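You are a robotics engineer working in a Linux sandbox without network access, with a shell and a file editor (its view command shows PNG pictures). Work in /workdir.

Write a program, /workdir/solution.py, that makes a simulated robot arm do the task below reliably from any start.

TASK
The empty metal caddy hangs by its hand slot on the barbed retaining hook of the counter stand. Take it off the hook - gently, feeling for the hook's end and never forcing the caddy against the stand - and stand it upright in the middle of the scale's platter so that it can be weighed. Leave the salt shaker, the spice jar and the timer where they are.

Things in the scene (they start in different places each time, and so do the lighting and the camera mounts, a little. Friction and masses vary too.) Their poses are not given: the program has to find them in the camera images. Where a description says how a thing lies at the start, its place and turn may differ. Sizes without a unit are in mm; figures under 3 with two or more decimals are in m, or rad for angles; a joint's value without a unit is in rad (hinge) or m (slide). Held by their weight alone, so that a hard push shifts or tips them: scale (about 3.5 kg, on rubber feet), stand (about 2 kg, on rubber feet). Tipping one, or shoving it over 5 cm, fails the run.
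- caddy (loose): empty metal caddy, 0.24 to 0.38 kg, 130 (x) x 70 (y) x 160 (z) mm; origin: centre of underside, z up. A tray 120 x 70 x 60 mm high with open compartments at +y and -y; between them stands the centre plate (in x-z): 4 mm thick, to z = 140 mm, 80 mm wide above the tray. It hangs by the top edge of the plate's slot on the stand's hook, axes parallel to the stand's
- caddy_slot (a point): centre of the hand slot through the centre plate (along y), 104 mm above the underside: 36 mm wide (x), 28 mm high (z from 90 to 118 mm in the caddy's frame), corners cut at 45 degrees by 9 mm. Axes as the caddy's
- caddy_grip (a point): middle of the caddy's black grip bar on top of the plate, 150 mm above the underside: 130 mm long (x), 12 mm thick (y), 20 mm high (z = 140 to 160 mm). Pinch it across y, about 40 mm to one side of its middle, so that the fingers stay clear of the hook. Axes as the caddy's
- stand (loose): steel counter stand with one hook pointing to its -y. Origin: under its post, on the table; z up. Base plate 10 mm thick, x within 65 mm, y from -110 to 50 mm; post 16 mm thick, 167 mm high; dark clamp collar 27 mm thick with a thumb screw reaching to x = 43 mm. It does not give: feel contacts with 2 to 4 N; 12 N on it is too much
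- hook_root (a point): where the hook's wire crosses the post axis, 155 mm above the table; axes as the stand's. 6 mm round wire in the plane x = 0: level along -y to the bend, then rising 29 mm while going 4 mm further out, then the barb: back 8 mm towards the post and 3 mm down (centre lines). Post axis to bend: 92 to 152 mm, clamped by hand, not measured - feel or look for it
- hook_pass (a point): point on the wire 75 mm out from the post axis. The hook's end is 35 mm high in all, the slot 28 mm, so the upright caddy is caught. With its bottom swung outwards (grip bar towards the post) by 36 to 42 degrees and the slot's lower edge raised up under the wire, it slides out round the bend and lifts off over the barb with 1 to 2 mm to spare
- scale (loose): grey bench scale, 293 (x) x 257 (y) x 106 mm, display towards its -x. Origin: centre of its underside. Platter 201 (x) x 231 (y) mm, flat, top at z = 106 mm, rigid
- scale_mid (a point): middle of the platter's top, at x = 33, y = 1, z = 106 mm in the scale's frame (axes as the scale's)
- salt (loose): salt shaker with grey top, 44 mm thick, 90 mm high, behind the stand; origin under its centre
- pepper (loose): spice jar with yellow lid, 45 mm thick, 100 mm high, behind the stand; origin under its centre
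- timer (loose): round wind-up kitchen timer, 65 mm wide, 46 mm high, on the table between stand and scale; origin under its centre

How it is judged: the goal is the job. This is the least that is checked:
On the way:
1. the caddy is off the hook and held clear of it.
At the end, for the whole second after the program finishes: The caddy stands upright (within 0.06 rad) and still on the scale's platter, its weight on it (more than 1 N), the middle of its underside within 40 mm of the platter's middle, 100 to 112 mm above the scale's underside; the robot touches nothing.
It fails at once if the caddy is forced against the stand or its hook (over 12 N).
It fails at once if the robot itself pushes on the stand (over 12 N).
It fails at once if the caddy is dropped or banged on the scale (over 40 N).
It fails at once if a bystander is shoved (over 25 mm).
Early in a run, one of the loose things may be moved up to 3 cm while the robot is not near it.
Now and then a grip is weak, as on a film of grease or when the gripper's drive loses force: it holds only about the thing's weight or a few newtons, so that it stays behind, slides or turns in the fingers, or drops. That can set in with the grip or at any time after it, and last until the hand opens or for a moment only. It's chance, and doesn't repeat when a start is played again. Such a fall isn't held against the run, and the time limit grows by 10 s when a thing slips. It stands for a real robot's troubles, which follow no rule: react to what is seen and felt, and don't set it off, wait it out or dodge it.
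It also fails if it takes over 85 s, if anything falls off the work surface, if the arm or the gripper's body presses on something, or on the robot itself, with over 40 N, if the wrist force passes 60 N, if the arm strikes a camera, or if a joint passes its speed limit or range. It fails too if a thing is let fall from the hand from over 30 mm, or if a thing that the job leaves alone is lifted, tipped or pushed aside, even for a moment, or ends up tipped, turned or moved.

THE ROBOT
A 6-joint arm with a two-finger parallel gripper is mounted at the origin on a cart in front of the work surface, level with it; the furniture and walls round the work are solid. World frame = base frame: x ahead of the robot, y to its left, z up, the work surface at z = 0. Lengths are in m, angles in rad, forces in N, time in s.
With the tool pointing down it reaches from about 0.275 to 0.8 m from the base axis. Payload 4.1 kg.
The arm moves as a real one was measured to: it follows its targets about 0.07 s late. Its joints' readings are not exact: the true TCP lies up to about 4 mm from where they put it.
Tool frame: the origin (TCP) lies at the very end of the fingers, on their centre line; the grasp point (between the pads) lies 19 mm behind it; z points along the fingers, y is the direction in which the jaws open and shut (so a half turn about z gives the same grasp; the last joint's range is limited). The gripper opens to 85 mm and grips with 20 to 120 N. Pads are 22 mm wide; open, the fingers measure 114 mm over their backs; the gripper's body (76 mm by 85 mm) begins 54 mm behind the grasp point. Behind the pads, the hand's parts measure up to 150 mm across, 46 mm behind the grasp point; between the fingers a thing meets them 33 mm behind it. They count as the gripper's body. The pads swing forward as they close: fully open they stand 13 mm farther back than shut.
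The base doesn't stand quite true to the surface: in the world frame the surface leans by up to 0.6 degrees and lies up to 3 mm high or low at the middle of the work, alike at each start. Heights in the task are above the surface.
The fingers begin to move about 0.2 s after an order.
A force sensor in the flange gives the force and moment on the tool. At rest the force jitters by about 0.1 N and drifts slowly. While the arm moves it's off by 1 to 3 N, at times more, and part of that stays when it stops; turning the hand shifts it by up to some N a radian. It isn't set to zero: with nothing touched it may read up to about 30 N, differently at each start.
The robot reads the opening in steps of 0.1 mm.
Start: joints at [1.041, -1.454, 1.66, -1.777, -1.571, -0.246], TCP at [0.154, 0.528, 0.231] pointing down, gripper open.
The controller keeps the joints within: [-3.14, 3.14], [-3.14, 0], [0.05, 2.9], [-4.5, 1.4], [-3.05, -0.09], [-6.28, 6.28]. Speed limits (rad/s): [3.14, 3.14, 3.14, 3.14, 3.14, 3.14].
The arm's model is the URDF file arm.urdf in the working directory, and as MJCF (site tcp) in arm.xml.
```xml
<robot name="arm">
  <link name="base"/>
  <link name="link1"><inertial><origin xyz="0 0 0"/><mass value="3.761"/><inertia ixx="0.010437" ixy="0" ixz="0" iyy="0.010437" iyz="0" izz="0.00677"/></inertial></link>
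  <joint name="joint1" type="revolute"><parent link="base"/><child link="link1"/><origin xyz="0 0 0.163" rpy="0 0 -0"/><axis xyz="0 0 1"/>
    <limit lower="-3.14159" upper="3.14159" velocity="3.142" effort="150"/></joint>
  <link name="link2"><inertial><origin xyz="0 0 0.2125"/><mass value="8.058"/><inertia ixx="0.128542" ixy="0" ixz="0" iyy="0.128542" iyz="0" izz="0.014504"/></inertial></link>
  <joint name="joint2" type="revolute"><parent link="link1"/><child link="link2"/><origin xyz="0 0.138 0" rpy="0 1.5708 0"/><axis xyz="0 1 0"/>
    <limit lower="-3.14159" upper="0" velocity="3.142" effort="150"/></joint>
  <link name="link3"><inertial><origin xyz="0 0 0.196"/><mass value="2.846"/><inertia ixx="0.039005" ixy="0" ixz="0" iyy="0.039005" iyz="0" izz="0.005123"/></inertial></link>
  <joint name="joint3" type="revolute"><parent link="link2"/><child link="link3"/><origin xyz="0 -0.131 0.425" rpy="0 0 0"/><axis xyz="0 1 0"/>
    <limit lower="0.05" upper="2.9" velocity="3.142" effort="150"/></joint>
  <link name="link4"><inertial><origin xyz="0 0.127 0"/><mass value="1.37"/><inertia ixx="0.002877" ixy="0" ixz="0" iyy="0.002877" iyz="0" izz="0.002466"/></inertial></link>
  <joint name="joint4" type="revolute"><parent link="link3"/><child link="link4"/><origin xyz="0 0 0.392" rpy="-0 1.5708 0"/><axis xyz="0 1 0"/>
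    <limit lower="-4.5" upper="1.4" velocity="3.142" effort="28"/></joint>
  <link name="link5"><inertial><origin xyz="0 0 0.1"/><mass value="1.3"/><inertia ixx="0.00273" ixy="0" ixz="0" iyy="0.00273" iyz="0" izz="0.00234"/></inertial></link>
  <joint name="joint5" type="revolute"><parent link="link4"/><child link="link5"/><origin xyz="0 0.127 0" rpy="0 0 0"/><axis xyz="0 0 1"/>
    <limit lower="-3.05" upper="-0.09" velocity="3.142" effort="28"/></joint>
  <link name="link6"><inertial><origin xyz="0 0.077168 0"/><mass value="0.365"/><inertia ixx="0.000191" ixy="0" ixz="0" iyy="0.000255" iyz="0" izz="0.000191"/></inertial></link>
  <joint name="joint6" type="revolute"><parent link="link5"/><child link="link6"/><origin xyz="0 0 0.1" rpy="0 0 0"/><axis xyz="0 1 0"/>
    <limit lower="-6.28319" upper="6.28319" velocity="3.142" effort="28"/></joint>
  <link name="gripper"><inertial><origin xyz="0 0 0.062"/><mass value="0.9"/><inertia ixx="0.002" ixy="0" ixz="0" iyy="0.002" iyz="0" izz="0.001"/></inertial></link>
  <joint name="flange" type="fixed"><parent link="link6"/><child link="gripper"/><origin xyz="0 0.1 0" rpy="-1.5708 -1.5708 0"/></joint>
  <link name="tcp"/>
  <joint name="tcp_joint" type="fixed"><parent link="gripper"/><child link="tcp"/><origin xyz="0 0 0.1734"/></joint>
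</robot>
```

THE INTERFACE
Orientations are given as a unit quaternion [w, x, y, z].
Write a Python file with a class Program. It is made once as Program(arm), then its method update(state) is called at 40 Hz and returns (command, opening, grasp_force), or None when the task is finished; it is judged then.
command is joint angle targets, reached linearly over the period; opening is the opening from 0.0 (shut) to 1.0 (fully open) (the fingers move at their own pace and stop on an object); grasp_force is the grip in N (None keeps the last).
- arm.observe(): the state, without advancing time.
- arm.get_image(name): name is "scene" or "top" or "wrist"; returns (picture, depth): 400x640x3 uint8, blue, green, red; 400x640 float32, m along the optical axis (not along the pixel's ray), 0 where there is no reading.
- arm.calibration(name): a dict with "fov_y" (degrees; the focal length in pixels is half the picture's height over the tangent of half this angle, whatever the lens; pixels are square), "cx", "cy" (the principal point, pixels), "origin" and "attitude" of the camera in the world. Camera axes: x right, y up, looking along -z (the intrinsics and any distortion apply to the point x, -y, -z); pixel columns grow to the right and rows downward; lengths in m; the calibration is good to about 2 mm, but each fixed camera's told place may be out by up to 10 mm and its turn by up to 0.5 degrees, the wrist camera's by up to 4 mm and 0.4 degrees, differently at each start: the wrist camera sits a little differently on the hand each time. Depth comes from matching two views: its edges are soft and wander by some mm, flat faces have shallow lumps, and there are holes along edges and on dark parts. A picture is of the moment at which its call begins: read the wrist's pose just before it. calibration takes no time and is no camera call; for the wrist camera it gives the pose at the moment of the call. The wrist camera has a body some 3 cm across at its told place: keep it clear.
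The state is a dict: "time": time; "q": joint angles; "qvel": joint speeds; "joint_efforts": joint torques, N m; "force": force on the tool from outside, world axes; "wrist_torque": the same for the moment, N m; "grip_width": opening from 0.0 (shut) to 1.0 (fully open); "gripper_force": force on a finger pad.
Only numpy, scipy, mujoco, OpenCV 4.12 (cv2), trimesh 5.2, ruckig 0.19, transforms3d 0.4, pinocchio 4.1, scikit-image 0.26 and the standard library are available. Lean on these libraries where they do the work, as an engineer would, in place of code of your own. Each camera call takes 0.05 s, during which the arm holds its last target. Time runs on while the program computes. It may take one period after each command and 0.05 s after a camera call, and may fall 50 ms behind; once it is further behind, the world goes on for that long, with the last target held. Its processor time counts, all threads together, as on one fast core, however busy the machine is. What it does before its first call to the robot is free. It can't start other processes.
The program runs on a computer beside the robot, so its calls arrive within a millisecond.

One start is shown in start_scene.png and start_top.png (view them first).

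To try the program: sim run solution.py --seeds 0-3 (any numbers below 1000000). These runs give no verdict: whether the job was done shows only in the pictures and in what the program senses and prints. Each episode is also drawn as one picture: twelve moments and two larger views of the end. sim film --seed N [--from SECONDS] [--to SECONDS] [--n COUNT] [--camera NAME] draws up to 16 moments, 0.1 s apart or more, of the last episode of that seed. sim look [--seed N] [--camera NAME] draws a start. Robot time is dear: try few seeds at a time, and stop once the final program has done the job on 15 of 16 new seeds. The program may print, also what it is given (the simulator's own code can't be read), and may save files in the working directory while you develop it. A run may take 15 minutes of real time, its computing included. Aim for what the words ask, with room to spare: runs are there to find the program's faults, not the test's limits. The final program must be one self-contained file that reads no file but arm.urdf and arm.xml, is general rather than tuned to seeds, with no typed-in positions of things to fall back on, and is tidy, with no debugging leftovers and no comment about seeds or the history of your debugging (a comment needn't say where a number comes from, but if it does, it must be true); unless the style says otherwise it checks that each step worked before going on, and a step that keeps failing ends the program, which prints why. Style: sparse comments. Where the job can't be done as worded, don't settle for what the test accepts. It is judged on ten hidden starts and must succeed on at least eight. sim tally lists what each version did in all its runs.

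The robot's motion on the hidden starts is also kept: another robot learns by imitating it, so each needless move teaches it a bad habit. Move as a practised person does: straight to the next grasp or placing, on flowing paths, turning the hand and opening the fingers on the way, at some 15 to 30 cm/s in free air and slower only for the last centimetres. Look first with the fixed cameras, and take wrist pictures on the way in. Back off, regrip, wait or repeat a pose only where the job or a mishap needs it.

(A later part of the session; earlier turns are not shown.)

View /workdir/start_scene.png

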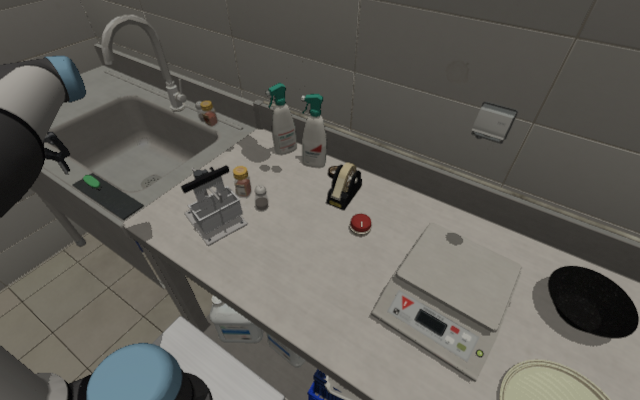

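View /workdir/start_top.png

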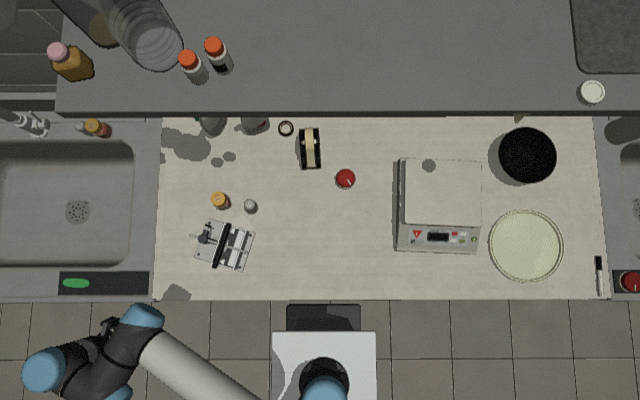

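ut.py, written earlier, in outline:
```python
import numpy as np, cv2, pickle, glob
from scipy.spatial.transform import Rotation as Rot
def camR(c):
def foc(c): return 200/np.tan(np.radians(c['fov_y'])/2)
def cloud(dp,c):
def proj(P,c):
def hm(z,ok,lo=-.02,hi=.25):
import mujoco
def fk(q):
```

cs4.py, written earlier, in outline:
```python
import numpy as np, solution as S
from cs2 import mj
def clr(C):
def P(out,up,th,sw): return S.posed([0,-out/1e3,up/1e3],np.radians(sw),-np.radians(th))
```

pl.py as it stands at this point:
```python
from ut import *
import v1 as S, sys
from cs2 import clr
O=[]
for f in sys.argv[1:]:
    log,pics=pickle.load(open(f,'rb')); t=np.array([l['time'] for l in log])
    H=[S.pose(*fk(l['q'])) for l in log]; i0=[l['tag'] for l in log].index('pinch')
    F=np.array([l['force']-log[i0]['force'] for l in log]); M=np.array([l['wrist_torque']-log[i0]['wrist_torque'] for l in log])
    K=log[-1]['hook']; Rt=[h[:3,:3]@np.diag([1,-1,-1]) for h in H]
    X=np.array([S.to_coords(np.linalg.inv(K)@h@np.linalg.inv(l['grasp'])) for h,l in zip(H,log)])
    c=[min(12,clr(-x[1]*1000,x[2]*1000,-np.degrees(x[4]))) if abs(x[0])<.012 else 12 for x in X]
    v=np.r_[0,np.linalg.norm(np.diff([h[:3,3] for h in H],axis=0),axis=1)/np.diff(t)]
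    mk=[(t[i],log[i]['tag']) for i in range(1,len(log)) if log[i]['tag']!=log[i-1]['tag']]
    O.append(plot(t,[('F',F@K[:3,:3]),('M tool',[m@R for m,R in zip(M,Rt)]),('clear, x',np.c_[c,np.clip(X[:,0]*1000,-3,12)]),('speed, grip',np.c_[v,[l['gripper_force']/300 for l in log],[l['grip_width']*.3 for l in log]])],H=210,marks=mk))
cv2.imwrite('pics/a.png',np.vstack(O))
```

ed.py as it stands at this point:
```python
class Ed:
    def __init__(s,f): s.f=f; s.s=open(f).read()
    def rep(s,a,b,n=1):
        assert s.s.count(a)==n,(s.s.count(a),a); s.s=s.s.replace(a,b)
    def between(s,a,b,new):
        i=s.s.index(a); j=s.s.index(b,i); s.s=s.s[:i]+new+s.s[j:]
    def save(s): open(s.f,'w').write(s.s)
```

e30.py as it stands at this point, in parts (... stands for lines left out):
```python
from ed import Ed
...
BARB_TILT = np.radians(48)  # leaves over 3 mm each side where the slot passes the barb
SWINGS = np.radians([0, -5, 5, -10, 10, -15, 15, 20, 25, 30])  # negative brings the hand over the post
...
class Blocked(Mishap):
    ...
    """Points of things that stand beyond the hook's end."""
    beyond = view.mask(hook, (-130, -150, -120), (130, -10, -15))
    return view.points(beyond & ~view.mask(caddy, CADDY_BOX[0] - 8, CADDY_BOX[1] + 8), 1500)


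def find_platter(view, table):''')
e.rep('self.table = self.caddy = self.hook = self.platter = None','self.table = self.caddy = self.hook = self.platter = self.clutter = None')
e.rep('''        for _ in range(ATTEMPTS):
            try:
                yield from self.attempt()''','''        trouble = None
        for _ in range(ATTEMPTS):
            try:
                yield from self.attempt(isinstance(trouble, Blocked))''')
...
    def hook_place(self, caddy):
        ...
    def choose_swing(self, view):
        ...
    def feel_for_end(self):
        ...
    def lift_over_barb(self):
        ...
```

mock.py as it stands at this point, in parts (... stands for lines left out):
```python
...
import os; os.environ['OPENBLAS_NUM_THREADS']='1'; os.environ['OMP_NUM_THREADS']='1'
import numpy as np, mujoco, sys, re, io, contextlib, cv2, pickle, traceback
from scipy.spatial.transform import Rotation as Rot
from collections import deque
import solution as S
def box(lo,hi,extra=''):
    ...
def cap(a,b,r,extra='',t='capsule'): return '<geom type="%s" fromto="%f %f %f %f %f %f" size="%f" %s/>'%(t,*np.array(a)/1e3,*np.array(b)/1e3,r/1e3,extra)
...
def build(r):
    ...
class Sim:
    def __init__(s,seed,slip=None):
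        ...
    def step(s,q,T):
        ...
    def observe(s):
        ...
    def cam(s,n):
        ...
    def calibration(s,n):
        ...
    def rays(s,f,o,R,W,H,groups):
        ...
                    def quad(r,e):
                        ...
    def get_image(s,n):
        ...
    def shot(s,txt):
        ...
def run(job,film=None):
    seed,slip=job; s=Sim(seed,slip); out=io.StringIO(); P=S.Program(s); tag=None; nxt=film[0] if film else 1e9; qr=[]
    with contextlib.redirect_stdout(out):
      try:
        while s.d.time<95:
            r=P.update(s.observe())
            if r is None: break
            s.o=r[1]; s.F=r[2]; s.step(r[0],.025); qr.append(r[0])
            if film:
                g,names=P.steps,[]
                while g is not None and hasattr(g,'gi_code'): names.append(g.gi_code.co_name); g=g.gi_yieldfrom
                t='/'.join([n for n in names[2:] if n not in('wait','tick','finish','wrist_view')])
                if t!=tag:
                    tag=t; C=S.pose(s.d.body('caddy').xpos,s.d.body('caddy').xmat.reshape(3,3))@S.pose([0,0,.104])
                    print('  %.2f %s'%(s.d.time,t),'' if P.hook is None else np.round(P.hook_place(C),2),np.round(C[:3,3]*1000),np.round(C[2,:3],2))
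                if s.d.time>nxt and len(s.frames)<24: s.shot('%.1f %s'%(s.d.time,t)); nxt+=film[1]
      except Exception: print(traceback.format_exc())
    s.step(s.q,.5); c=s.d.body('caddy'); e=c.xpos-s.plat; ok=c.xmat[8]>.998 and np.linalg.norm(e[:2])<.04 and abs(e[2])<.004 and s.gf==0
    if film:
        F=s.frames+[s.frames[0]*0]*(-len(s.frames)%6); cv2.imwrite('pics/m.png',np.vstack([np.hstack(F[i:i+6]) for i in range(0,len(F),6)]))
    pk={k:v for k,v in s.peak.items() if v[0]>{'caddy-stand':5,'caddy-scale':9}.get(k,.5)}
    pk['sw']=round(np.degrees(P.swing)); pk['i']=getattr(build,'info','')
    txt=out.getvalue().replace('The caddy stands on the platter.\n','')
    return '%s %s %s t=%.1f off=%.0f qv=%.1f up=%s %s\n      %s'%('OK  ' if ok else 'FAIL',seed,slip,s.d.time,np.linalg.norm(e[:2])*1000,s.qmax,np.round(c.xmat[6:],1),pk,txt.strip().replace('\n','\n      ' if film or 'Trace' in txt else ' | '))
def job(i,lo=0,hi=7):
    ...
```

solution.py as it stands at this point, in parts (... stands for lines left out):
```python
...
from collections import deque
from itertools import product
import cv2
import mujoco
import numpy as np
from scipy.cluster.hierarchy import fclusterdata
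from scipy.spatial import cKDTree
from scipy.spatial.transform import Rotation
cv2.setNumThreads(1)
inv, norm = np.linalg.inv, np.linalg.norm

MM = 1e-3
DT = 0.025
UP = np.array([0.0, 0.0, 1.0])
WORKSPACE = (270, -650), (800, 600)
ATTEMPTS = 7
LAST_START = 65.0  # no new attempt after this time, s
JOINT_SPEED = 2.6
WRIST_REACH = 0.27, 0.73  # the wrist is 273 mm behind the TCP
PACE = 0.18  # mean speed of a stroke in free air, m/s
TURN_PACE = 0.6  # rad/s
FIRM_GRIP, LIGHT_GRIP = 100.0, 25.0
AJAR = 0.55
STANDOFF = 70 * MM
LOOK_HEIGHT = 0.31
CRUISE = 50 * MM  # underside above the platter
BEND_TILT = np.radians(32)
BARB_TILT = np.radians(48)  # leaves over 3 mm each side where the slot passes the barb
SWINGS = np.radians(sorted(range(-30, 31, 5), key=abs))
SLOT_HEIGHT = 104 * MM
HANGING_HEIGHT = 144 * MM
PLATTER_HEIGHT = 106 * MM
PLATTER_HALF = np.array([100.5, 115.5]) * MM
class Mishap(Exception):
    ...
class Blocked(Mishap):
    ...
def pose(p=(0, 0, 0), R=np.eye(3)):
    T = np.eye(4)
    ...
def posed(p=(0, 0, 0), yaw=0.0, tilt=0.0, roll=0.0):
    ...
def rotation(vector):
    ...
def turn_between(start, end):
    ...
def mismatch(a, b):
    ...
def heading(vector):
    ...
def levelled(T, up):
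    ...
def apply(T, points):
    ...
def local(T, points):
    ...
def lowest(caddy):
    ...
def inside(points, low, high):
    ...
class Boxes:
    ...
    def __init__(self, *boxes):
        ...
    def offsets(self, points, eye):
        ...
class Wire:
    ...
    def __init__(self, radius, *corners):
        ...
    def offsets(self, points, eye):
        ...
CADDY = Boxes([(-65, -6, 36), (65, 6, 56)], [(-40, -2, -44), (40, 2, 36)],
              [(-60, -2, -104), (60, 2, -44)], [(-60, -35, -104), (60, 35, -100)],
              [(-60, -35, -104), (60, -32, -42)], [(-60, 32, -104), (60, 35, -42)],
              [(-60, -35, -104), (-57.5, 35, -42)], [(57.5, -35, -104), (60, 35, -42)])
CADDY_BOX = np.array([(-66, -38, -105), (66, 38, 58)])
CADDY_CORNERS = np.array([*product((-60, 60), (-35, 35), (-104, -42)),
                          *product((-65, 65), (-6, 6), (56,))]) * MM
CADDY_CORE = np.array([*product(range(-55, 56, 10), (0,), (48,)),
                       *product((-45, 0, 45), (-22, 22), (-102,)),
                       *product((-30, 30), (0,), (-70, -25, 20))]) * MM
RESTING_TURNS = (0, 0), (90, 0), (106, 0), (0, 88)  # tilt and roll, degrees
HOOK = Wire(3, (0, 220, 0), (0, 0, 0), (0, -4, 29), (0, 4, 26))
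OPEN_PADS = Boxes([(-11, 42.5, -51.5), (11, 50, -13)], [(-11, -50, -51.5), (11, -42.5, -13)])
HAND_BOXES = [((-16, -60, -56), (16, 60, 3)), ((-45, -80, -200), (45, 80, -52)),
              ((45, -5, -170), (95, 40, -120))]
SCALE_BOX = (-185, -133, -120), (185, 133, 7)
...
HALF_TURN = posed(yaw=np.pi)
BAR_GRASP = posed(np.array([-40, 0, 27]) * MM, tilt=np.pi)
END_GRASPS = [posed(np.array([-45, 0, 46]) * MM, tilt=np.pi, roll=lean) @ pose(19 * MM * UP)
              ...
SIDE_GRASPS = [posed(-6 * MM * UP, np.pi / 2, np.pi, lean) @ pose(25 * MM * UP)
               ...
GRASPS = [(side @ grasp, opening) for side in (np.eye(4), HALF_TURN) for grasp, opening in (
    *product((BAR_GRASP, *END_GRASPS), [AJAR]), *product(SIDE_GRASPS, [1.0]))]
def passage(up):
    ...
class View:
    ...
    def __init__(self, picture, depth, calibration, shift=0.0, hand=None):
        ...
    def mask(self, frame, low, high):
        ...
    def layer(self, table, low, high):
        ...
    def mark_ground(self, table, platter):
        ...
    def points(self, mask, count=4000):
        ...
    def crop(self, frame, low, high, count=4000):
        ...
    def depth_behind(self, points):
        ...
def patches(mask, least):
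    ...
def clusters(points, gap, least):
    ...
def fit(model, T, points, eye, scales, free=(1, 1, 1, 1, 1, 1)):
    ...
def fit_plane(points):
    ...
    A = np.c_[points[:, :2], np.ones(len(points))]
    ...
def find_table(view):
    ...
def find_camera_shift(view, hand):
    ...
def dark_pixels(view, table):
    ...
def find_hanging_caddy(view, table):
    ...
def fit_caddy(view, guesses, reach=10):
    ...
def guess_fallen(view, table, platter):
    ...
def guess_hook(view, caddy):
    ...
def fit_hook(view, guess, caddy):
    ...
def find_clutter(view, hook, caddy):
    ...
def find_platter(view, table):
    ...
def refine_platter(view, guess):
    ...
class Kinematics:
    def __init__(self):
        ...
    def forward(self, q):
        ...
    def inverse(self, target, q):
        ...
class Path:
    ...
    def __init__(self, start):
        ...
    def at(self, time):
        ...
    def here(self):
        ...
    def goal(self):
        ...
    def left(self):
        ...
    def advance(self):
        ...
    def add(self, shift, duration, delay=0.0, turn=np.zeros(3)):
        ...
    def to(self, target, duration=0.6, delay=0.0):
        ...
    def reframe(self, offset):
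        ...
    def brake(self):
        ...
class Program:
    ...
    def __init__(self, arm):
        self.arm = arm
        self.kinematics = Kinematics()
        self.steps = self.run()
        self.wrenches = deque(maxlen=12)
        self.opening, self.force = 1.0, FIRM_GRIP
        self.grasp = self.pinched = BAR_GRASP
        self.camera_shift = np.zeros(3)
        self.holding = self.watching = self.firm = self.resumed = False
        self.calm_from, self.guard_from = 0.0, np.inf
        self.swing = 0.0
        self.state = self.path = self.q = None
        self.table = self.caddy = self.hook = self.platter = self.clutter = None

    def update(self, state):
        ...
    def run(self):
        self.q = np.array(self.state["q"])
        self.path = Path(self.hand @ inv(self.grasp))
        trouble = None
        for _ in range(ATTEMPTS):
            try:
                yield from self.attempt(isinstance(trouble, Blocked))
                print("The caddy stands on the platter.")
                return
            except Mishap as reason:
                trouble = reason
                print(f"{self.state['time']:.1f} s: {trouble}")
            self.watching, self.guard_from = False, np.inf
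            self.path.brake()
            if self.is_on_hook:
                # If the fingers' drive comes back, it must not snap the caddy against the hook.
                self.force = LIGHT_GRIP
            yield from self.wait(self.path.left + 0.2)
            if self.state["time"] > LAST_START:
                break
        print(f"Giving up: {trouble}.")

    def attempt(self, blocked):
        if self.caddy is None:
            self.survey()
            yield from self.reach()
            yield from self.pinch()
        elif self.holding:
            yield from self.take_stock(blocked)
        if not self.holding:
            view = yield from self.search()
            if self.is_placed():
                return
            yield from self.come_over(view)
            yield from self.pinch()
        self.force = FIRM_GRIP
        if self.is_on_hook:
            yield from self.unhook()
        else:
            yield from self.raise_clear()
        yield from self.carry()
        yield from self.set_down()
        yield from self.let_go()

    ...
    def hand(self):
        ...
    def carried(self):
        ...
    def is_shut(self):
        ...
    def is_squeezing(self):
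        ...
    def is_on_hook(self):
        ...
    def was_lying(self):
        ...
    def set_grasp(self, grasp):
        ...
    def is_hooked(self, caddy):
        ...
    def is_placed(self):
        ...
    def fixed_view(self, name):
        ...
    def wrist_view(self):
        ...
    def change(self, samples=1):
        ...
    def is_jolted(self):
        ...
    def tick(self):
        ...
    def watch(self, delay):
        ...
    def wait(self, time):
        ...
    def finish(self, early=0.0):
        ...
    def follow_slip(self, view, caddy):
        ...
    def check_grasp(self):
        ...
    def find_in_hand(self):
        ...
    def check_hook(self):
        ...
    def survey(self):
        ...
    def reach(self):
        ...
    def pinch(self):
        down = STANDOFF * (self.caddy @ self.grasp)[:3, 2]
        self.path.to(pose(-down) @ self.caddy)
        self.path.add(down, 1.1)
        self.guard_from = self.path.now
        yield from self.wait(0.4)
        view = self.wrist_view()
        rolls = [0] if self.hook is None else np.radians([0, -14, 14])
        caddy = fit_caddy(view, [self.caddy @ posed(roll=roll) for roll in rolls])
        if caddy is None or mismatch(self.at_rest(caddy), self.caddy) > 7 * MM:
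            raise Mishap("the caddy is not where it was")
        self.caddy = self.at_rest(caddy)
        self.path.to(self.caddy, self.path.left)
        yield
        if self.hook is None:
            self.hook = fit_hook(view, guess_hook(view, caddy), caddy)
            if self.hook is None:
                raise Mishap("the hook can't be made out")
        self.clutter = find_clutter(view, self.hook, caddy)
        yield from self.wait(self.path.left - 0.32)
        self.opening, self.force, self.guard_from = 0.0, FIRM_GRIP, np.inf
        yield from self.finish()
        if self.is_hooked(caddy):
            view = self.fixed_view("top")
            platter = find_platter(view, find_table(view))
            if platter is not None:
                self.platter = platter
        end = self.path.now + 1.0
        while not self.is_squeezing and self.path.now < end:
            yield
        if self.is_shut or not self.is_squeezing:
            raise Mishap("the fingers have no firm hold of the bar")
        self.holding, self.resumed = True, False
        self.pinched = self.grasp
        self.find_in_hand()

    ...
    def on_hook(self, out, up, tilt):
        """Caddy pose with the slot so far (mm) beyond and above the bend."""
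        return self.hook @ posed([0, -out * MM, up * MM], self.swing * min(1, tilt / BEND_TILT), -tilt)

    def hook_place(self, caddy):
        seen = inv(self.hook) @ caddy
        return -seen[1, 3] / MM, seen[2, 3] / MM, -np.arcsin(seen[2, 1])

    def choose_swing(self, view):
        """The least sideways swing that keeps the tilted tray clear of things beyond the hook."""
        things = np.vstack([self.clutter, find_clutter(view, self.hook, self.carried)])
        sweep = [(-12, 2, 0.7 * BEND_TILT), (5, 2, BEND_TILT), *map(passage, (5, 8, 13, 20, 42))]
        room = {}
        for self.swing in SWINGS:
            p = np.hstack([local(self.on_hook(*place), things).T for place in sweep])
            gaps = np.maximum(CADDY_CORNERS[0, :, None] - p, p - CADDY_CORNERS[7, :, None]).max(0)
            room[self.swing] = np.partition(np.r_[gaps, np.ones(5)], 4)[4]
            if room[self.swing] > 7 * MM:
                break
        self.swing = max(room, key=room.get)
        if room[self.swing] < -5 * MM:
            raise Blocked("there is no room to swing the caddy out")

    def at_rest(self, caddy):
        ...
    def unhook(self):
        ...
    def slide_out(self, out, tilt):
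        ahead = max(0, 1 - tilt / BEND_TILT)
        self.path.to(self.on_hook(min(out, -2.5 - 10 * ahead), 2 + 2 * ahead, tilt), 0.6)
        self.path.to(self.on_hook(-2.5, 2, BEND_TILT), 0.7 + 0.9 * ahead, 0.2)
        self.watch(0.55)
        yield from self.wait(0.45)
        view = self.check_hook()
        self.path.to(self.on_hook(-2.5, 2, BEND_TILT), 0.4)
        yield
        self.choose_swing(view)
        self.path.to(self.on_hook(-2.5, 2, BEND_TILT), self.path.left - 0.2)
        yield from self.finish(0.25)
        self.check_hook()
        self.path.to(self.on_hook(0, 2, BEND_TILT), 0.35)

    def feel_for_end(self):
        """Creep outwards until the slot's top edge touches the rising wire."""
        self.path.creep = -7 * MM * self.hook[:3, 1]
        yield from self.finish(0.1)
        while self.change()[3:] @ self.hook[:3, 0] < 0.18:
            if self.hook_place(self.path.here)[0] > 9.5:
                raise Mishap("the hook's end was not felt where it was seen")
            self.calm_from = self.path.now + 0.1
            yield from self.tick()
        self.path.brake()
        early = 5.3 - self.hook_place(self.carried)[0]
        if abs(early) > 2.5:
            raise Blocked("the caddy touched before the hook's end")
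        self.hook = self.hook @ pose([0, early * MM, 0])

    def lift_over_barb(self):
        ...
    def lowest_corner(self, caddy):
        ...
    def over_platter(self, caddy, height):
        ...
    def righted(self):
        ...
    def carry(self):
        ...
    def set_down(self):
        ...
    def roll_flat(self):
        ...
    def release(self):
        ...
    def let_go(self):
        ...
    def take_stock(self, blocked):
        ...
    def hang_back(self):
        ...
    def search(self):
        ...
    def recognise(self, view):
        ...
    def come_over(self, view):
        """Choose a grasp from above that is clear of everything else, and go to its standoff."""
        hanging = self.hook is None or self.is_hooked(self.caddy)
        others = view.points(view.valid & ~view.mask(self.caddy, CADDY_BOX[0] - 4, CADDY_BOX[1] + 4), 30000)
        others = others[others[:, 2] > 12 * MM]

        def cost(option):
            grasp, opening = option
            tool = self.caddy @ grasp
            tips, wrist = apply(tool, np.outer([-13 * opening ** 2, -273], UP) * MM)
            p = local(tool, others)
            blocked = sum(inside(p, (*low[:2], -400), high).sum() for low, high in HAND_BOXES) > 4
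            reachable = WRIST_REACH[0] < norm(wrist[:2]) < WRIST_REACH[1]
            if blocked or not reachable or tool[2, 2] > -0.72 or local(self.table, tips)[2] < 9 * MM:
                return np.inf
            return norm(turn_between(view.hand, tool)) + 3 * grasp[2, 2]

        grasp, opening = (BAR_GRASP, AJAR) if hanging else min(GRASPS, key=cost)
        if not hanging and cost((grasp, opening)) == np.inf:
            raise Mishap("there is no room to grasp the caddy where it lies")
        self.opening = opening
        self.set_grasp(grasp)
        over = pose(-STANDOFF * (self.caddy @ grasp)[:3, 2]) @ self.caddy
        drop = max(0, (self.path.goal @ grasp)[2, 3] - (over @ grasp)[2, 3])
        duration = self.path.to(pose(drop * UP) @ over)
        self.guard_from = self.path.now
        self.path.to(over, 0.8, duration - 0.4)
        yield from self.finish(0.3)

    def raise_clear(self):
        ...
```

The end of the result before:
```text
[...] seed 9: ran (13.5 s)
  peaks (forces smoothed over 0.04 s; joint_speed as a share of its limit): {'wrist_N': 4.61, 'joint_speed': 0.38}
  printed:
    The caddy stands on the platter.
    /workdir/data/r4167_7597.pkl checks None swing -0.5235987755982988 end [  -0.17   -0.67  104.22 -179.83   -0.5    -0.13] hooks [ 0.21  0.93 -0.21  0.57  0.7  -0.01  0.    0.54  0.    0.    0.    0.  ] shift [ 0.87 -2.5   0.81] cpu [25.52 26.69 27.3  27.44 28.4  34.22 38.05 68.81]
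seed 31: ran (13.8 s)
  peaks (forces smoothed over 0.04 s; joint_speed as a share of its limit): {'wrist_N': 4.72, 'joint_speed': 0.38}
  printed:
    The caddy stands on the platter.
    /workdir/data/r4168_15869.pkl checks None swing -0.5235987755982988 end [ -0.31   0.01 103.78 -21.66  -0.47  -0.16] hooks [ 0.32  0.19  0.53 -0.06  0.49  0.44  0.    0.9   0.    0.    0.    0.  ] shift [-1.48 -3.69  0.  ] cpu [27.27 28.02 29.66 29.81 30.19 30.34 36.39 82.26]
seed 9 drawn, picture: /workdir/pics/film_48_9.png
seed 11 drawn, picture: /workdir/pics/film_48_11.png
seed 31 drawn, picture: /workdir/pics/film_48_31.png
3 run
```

```bash
cd /workdir && cat > pl.py <<'E'
from ut import *
import solution as S, sys
from cs4 import clr
O=[]
for f in sys.argv[1:]:
    log,pics=pickle.load(open(f,'rb')); t=np.array([l['time'] for l in log])
    H=[S.pose(*fk(l['q'])) for l in log]; i0=[l['tag'] for l in log].index('pinch')
    F=np.array([l['force']-log[i0]['force'] for l in log]); M=np.array([l['wrist_torque']-log[i0]['wrist_torque'] for l in log])
    K=log[-1]['hook']; Rt=[h[:3,:3]@np.diag([1,-1,-1]) for h in H]
    X=[np.linalg.inv(K)@h@np.linalg.inv(l['grasp']) for h,l in zip(H,log)]
    c=[min(12,clr(x)) if abs(x[0,3])<.012 else 12 for x in X]
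    v=np.r_[0,np.linalg.norm(np.diff([h[:3,3] for h in H],axis=0),axis=1)/np.diff(t)]
    mk=[(t[i],log[i]['tag']) for i in range(1,len(log)) if log[i]['tag']!=log[i-1]['tag']]
    O.append(plot(t,[('F',F@K[:3,:3]),('M tool',[m@R for m,R in zip(M,Rt)]),('clear, x',np.c_[c,np.clip([x[0,3]*1000 for x in X],-3,12)]),('speed, grip',np.c_[v,[l['gripper_force']/300 for l in log],[l['grip_width']*.3 for l in log]])],H=150,marks=mk))
    print([round(p[4]['time'],2) for p in pics])
cv2.imwrite('pics/a.png',np.vstack(O))
E
python3 pl.py data/r4165* data/r4167* data/r4168*
```

View /workdir/pics/a.png

View /workdir/pics/film_48_11.png

```text
[0.0, 0.05, 2.6, 3.05, 3.8, 3.98, 4.47, 5.62, 6.75, 8.15, 9.4, 10.53, 11.68]
[0.0, 0.05, 2.8, 3.25, 4.0, 4.17, 4.67, 5.83, 6.8, 8.2, 9.9, 11.0, 12.15]
[0.0, 0.05, 2.77, 3.23, 3.98, 4.15, 4.65, 5.45, 5.83, 6.85, 8.25, 10.15, 11.3, 12.45]
```

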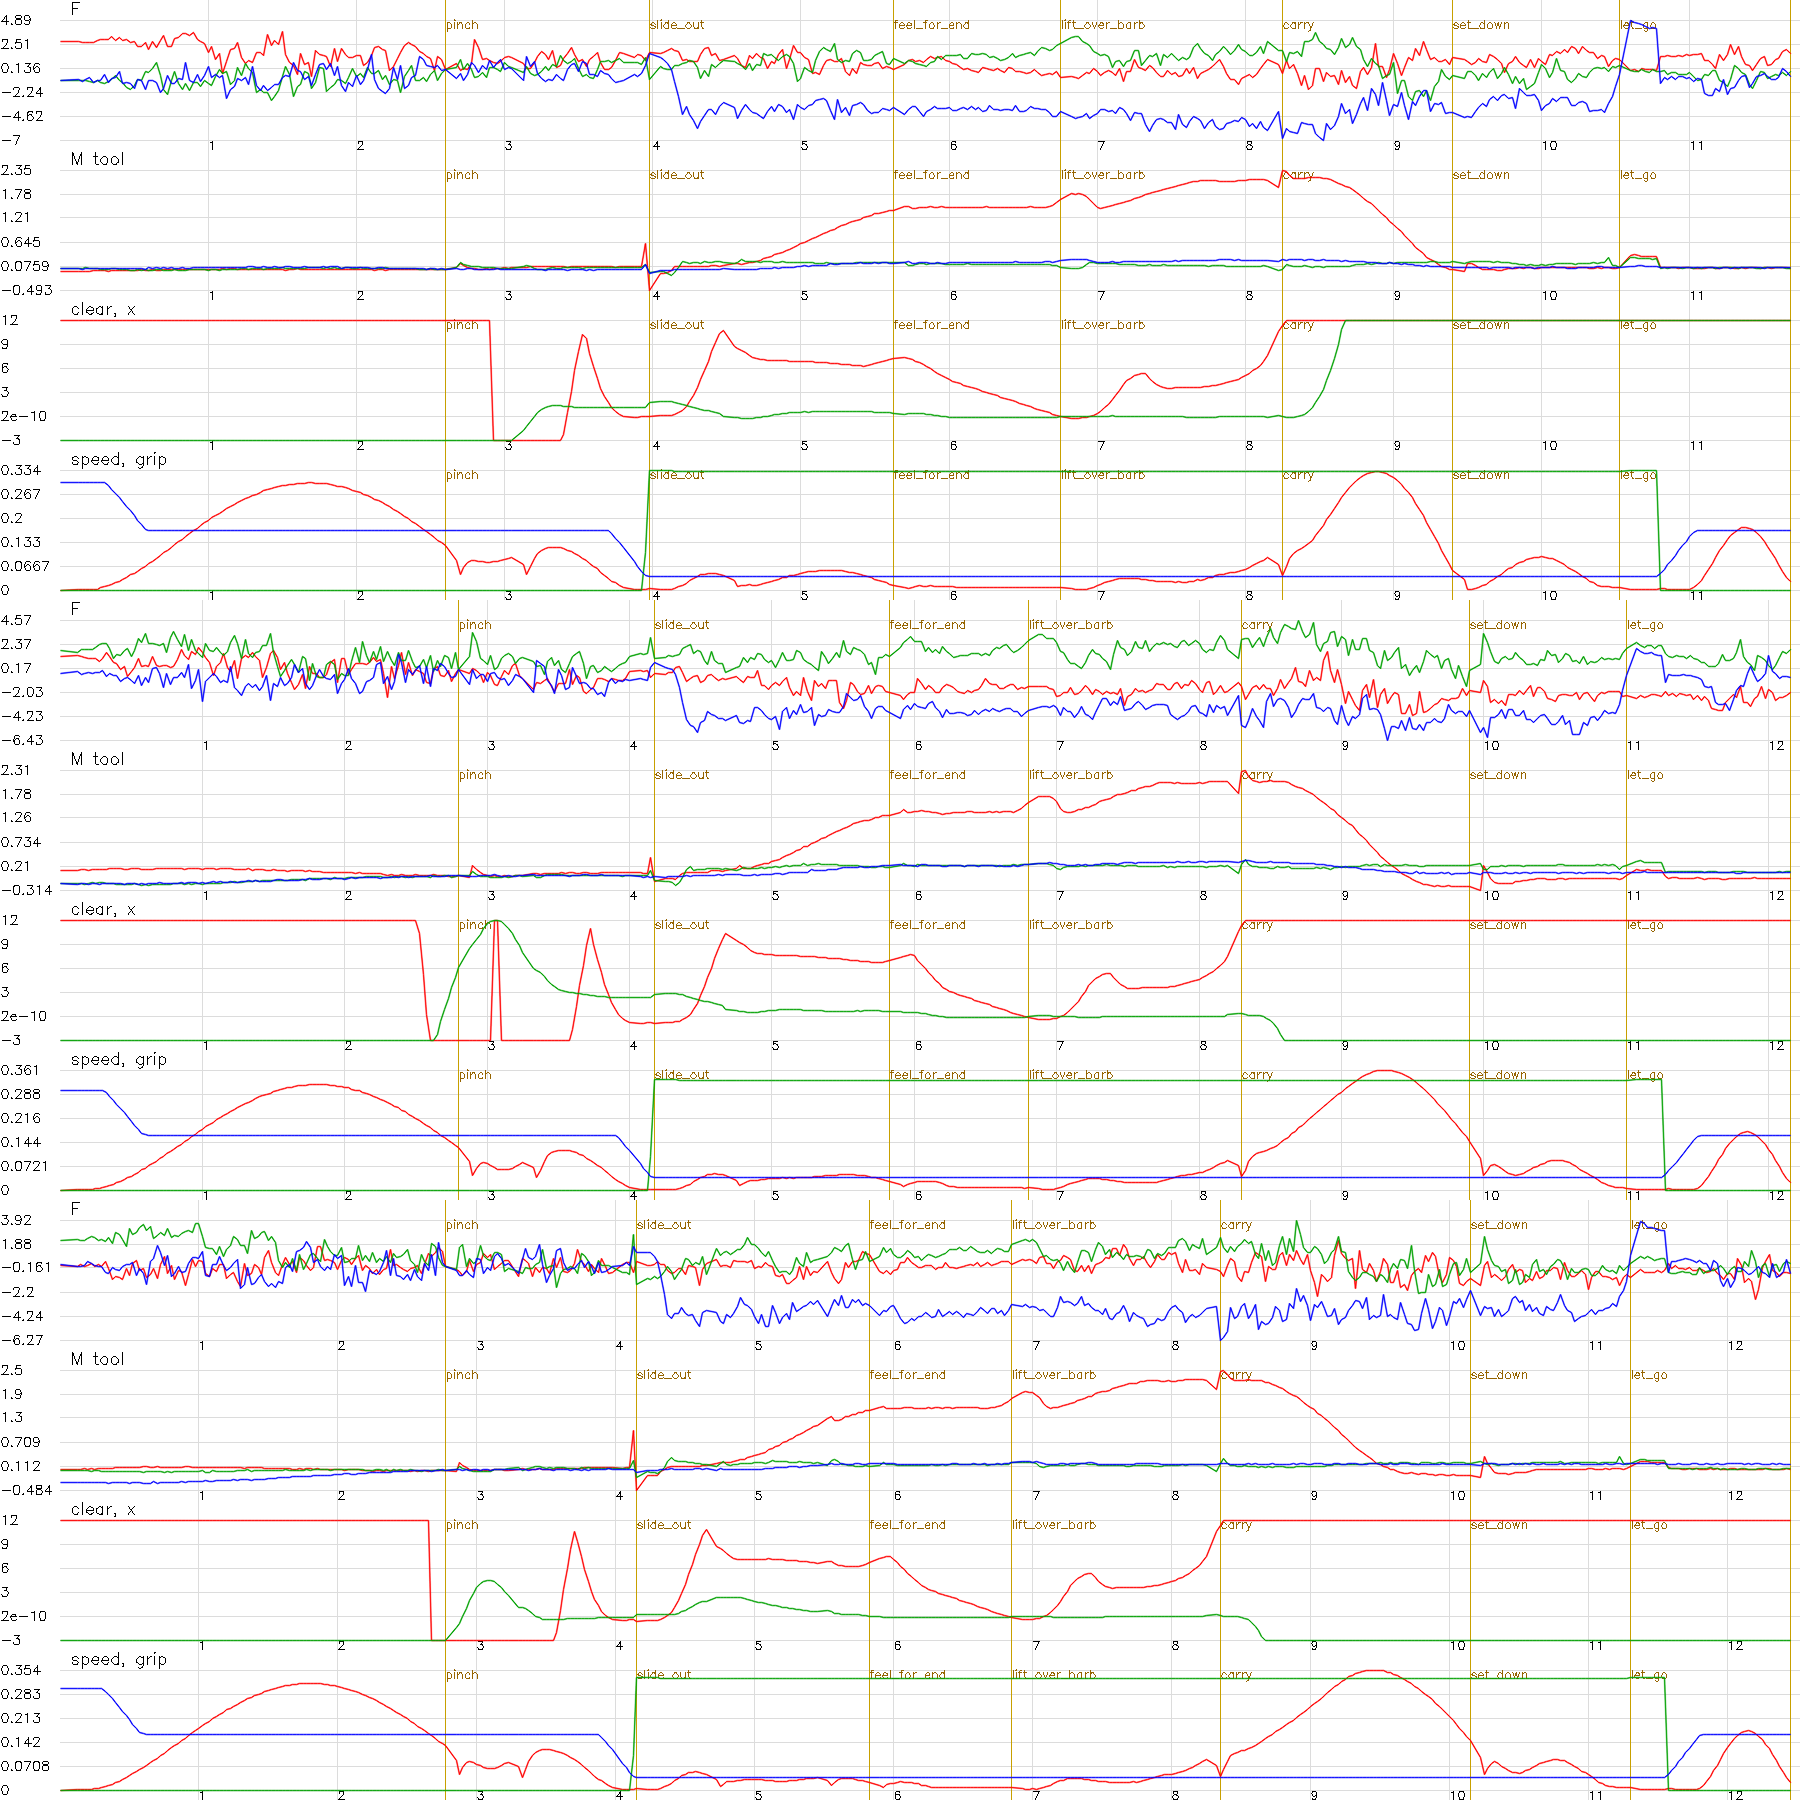

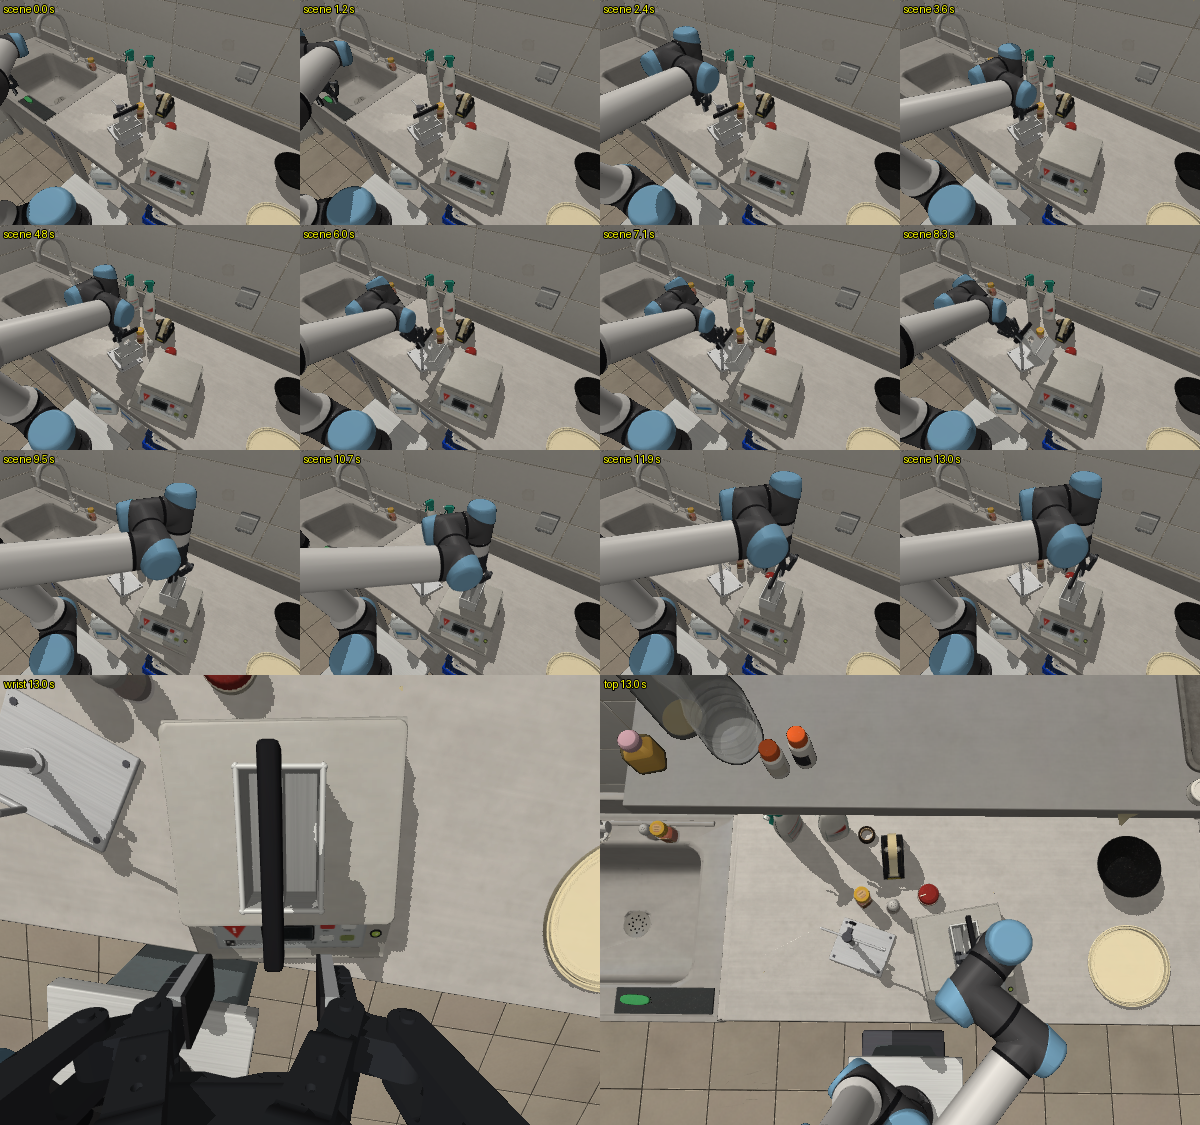

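```bash
cd /workdir && cat > e31.py <<'E'
from ed import Ed
e=Ed('solution.py')
e.rep('ATTEMPTS = 7\n','ATTEMPTS, BLOCKED_ATTEMPTS = 8, 3\n')
e.between('''        trouble = None
''','''    def attempt(''','''        blocked, blockages = False, 0
        for _ in range(ATTEMPTS):
            try:
                yield from self.attempt(blocked)
                print("The caddy stands on the platter.")
                return
            except Mishap as reason:
                trouble, blocked = str(reason), isinstance(reason, Blocked)
                print(f"{self.state['time']:.1f} s: {trouble}")
            self.watching, self.guard_from = False, np.inf
            self.path.brake()
            if self.is_on_hook:
                # If the fingers' drive comes back, it must not snap the caddy against the hook.
                self.force = LIGHT_GRIP
            yield from self.wait(self.path.left + 0.2)
            blockages += blocked
            if blockages == BLOCKED_ATTEMPTS or self.state["time"] > LAST_START:
                break
        print(f"Giving up: {trouble}.")

''')
e.rep('self.table = self.caddy = self.hook = self.platter = self.clutter = None','self.table = self.caddy = self.hook = self.platter = None')
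e.rep('        self.swing = 0.0\n','        self.swing, self.clutter = 0.0, np.zeros((0, 3))\n')
e.rep('''        self.clutter = find_clutter(view, self.hook, caddy)
''','''        if self.is_hooked(caddy):
            yield
            self.clutter = find_clutter(view, self.hook, caddy)
            self.choose_swing(self.clutter)
''')
e.rep('def choose_swing(self, view):','def choose_swing(self, things):')
e.rep('''        things = np.vstack([self.clutter, find_clutter(view, self.hook, self.carried)])
''','')
e.rep('''        self.choose_swing(view)
''','''        self.choose_swing(np.vstack([self.clutter, find_clutter(view, self.hook, self.carried)]))
''')
e.rep('if abs(early) > 2.5:','if early > 2.5:')
e.rep('raise Mishap("there is no room to grasp','raise Blocked("there is no room to grasp')
e.save()
E
python3 e31.py; sed -i "s/{'caddy-stand':5,'caddy-scale':9}/{'caddy-stand':8,'caddy-scale':20}/; s/    pk\['sw'\]=.*$//" mock.py; python3 mock.py slip 0 72 -0.3 6.8 | cut -c1-300 | paste - -
```

```text
OK   0 ('drive', 0.92, 0.38, 1.7) t=20.3 off=2 qv=1.4 up=[-0.  0.  1.] {}	      4.8 s: the grip gave way
OK   1 ('grease', 3.99, 0.28, 1.04) t=15.5 off=2 qv=1.4 up=[0. 0. 1.] {}	      8.0 s: the caddy slipped
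OK   2 ('drive', -0.19, 0.16, 1.83) t=12.7 off=3 qv=1.2 up=[-0.  0.  1.] {}	      
OK   3 ('drive', 2.24, 99, 1.27) t=22.2 off=2 qv=1.4 up=[-0.  0.  1.] {}	      6.0 s: the grip gave way
OK   4 ('grease', 1.52, 99, 1.59) t=23.1 off=1 qv=1.4 up=[-0.  0.  1.] {}	      5.3 s: the caddy slipped
OK   5 ('drive', 0.62, 99, 1.26) t=20.5 off=3 qv=1.7 up=[0. 0. 1.] {}	      4.5 s: the grip gave way
OK   6 ('grease', 6.31, 99, 1.57) t=13.6 off=3 qv=1.4 up=[-0.  0.  1.] {}	      
OK   7 ('drive', 3.97, 99, 1.09) t=21.8 off=1 qv=1.2 up=[-0.  0.  1.] {'caddy-timer': (10.0, 10.7), 'caddy-table': (12.6, 10.7), 'link5-shelf': (212.6, 12.4)}	      8.2 s: the caddy slipped | 8.5 s: the caddy can't be made out between the fingers | 10.9 s: the grip gave way
FAIL 8 ('grease', 5.49, 99, 1.04) t=17.5 off=329 qv=1.4 up=[-0.  -1.  -0.3] {'caddy-table': (13.7, 12.1)}	      9.4 s: the caddy slipped | 11.5 s: the grip gave way | 13.7 s: there is no room to grasp the caddy where it lies | 15.6 s: there is no room to grasp the caddy where it lies | 16.8 s: there is no room to grasp the caddy where it lies | Giving up: there is no room to grasp the caddy where it lie
OK   9 ('grease', 5.47, 99, 1.98) t=16.0 off=1 qv=1.2 up=[-0.  0.  1.] {}	      10.0 s: the caddy slipped
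OK   10 ('drive', 2.02, 99, 1.14) t=22.2 off=2 qv=1.4 up=[0. 0. 1.] {}	      5.6 s: the grip gave way
OK   11 ('drive', 3.5, 99, 1.98) t=26.5 off=1 qv=1.4 up=[-0.  0.  1.] {}	      7.2 s: the grip gave way
OK   12 ('grease', 3.7, 99, 0.9) t=20.5 off=0 qv=1.5 up=[-0.  0.  1.] {'caddy-table': (15.0, 10.3)}	      7.5 s: the caddy slipped | 10.2 s: the grip gave way
OK   13 ('drive', 5.24, 99, 1.83) t=15.7 off=0 qv=1.2 up=[0. 0. 1.] {}	      9.6 s: the caddy slipped
OK   14 ('grease', 0.26, 0.36, 1.34) t=19.8 off=1 qv=1.4 up=[0. 0. 1.] {}	      4.6 s: the caddy slipped
OK   15 ('drive', 3.86, 99, 1.99) t=20.4 off=2 qv=1.6 up=[-0.  0.  1.] {}	      7.7 s: the caddy slipped
FAIL 16 ('drive', 4.01, 99, 0.91) t=11.1 off=416 qv=0.7 up=[-0.7  0.1  0.7] {}	      8.3 s: the caddy slipped | 8.7 s: the caddy can't be made out between the fingers | 9.0 s: the caddy can't be made out between the fingers | 9.2 s: the caddy can't be made out between the fingers | 9.5 s: the caddy can't be made out between the fingers | 9.8 s: the caddy can't be made out betw
OK   17 ('drive', 2.84, 99, 1.5) t=23.3 off=1 qv=1.7 up=[-0.  0.  1.] {}	      7.0 s: the grip gave way
OK   18 ('drive', 5.53, 0.49, 1.52) t=15.5 off=1 qv=1.4 up=[0. 0. 1.] {}	      9.5 s: the caddy slipped
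OK   19 ('drive', 2.93, 0.45, 1.78) t=23.0 off=3 qv=1.4 up=[-0.  0.  1.] {}	      6.5 s: the grip gave way
FAIL 20 ('grease', 2.51, 99, 1.79) t=25.4 off=495 qv=1.0 up=[ 0. -0.  1.] {'caddy-stand': (13.1, 7.4)}	      7.2 s: the caddy slipped | 8.5 s: something is in the way | 12.7 s: the caddy is not where it was | 15.1 s: the caddy is not where it was | 17.5 s: the caddy is not where it was | 19.9 s: the caddy is not where it was | 22.2 s: the caddy is not where it was | 24.6 s: the caddy is not where it 
OK   21 ('drive', 1.71, 0.11, 1.65) t=15.3 off=2 qv=1.2 up=[-0.  0.  1.] {}	      5.7 s: the grip gave way
OK   22 ('grease', 0.27, 99, 0.94) t=20.7 off=2 qv=1.4 up=[0. 0. 1.] {}	      4.3 s: the caddy slipped
OK   23 ('drive', 6.22, 99, 1.58) t=16.5 off=1 qv=1.2 up=[-0.  0.  1.] {}	      10.4 s: the caddy slipped
OK   24 ('grease', 6.13, 99, 1.7) t=21.0 off=1 qv=1.4 up=[0. 0. 1.] {}	      13.3 s: the caddy does not stand where it was put
OK   25 ('drive', 1.53, 99, 1.86) t=21.2 off=3 qv=1.8 up=[0. 0. 1.] {}	      5.4 s: the grip gave way
OK   26 ('drive', 4.17, 0.15, 1.11) t=14.6 off=2 qv=1.6 up=[0. 0. 1.] {}	      8.7 s: the caddy slipped
OK   27 ('drive', 3.93, 99, 0.84) t=35.0 off=2 qv=1.6 up=[0. 0. 1.] {'caddy-stand': (14.5, 27.0)}	      7.9 s: the grip gave way | 19.2 s: the caddy is not where it was | 21.6 s: the caddy is not where it was | 24.1 s: the caddy is not where it was
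OK   28 ('drive', 3.69, 99, 0.81) t=25.5 off=2 qv=1.8 up=[0. 0. 1.] {'caddy-stand': (9.6, 9.3)}	      7.6 s: the grip gave way
OK   29 ('drive', 2.44, 0.36, 1.02) t=22.5 off=1 qv=1.6 up=[-0.  0.  1.] {}	      6.0 s: the grip gave way
OK   30 ('drive', 5.54, 0.1, 1.02) t=14.0 off=2 qv=1.5 up=[0. 0. 1.] {}	      
OK   31 ('grease', -0.12, 99, 1.49) t=21.8 off=2 qv=1.7 up=[-0.  0.  1.] {}	      4.8 s: the caddy slipped
OK   32 ('drive', 6.45, 0.36, 1.61) t=13.5 off=12 qv=1.5 up=[-0.  0.  1.] {}	      
OK   33 ('grease', 1.37, 0.5, 1.66) t=21.9 off=1 qv=1.2 up=[0. 0. 1.] {}	      5.5 s: the caddy slipped
OK   34 ('drive', 5.9, 0.47, 1.55) t=15.9 off=1 qv=1.6 up=[-0.  0.  1.] {}	      9.9 s: the caddy slipped
OK   35 ('drive', 0.84, 0.11, 1.9) t=14.9 off=5 qv=1.2 up=[-0.  0.  1.] {}	      4.7 s: the grip gave way
OK   36 ('grease', 2.4, 99, 1.93) t=26.3 off=1 qv=1.4 up=[0. 0. 1.] {'caddy-stand': (9.7, 7.4)}	      7.3 s: the caddy slipped
FAIL 37 ('grease', 5.39, 99, 0.85) t=65.8 off=166 qv=1.5 up=[ 0.   0.5 -0.9] {'caddy-table': (7.8, 9.9)}	      9.4 s: the caddy slipped | 17.1 s: the caddy is nowhere to be seen | 25.1 s: the caddy is nowhere to be seen | 33.1 s: the caddy is nowhere to be seen | 41.1 s: the caddy is nowhere to be seen | 49.0 s: the caddy is nowhere to be seen | 57.0 s: the caddy is nowhere to be seen | 65.0 s: the cad
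OK   38 ('grease', 1.89, 99, 1.35) t=23.3 off=2 qv=1.6 up=[0. 0. 1.] {'caddy-stand': (8.5, 6.0)}	      6.0 s: the caddy touched before the hook's end
OK   39 ('grease', 0.4, 99, 1.26) t=21.3 off=4 qv=1.4 up=[-0.  0.  1.] {}	      4.3 s: the caddy slipped
OK   40 ('drive', 3.11, 0.31, 1.71) t=24.9 off=4 qv=1.5 up=[-0.  0.  1.] {}	      7.0 s: the grip gave way
OK   41 ('grease', 5.25, 0.38, 1.62) t=15.6 off=3 qv=1.3 up=[0. 0. 1.] {}	      9.6 s: the caddy slipped
OK   42 ('drive', 2.55, 0.45, 1.33) t=22.6 off=2 qv=1.3 up=[0. 0. 1.] {}	      6.1 s: the grip gave way
OK   43 ('drive', 2.34, 99, 1.7) t=22.2 off=2 qv=1.6 up=[0. 0. 1.] {}	      6.4 s: the grip gave way
OK   44 ('drive', 0.42, 99, 1.84) t=20.7 off=2 qv=1.5 up=[-0.  0.  1.] {}	      4.1 s: the grip gave way
OK   45 ('grease', 5.8, 99, 1.91) t=16.1 off=2 qv=1.2 up=[-0.  0.  1.] {}	      10.0 s: the caddy slipped
OK   46 ('drive', 1.85, 0.38, 1.47) t=21.9 off=2 qv=1.5 up=[0. 0. 1.] {'caddy-timer': (2.5, 6.2)}	      6.0 s: the grip gave way
OK   47 ('grease', 5.47, 99, 1.36) t=15.9 off=7 qv=1.1 up=[-0.  0.  1.] {}	      9.8 s: the caddy slipped
OK   48 ('grease', 2.72, 0.22, 1.49) t=13.6 off=1 qv=1.3 up=[-0.  0.  1.] {}	      
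OK   49 ('drive', 0.54, 0.48, 1.06) t=19.4 off=2 qv=1.6 up=[0. 0. 1.] {}	      4.2 s: the grip gave way
OK   50 ('drive', 3.58, 99, 1.68) t=25.3 off=3 qv=1.7 up=[0. 0. 1.] {}	      7.4 s: the grip gave way
OK   51 ('grease', 1.82, 99, 0.9) t=23.5 off=3 qv=1.4 up=[0. 0. 1.] {'caddy-stand': (9.1, 6.1)}	      6.1 s: something is in the way
OK   52 ('grease', 1.11, 0.16, 1.03) t=21.2 off=1 qv=1.3 up=[0. 0. 1.] {}	      5.0 s: the caddy slipped
OK   53 ('drive', 3.12, 99, 1.92) t=24.0 off=2 qv=1.7 up=[0. 0. 1.] {}	      6.5 s: the grip gave way
OK   54 ('grease', 1.87, 0.43, 0.97) t=22.1 off=4 qv=1.6 up=[0. 0. 1.] {}	      5.8 s: the caddy touched before the hook's end
OK   55 ('grease', 5.42, 99, 1.68) t=15.7 off=3 qv=1.2 up=[0. 0. 1.] {}	      9.7 s: the caddy slipped
OK   56 ('grease', 0.34, 0.33, 1.28) t=19.4 off=4 qv=1.6 up=[0. 0. 1.] {}	      4.1 s: the caddy slipped
OK   57 ('drive', 0.57, 0.27, 1.5) t=20.2 off=2 qv=1.3 up=[0. 0. 1.] {}	      4.6 s: the grip gave way
OK   58 ('drive', 3.18, 99, 1.01) t=26.0 off=1 qv=1.4 up=[0. 0. 1.] {'caddy-stand': (10.0, 6.9)}	      6.7 s: the grip gave way
OK   59 ('drive', 0.82, 99, 1.75) t=22.1 off=2 qv=1.3 up=[0. 0. 1.] {}	      4.5 s: the grip gave way
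OK   60 ('drive', 2.01, 99, 1.18) t=21.6 off=2 qv=1.6 up=[-0.  0.  1.] {}	      5.9 s: the grip gave way
OK   61 ('grease', 0.32, 0.47, 1.33) t=19.5 off=8 qv=1.3 up=[0. 0. 1.] {}	      4.2 s: the caddy slipped
OK   62 ('drive', 3.6, 0.2, 1.1) t=25.3 off=5 qv=1.7 up=[0. 0. 1.] {}	      7.4 s: the grip gave way
OK   63 ('drive', 0.94, 0.4, 1.23) t=20.6 off=1 qv=1.3 up=[-0.  0.  1.] {}	      4.5 s: the grip gave way
OK   64 ('grease', 5.4, 0.21, 1.94) t=14.1 off=13 qv=1.4 up=[0. 0. 1.] {}	      
OK   65 ('drive', 2.76, 99, 0.87) t=22.9 off=1 qv=1.5 up=[0. 0. 1.] {}	      6.3 s: the grip gave way
OK   66 ('drive', 1.14, 0.44, 1.64) t=21.4 off=2 qv=1.2 up=[-0.  0.  1.] {}	      5.0 s: the grip gave way
OK   67 ('drive', 4.41, 99, 1.24) t=19.4 off=1 qv=1.4 up=[0. 0. 1.] {'caddy-table': (13.1, 9.2)}	      8.9 s: the caddy slipped
OK   68 ('grease', 6.46, 0.08, 1.49) t=13.9 off=9 qv=1.2 up=[-0.  0.  1.] {'caddy-scale': (31.9, 12.1)}	      
OK   69 ('grease', 5.15, 0.15, 1.42) t=15.5 off=5 qv=1.2 up=[0. 0. 1.] {}	      9.5 s: the caddy slipped
OK   70 ('drive', 6.25, 0.15, 1.1) t=16.2 off=1 qv=1.4 up=[0. 0. 1.] {'caddy-scale': (45.2, 10.3)}	      10.3 s: something is in the way
OK   71 ('grease', 6.63, 99, 1.57) t=13.6 off=1 qv=1.4 up=[0. 0. 1.] {}
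```

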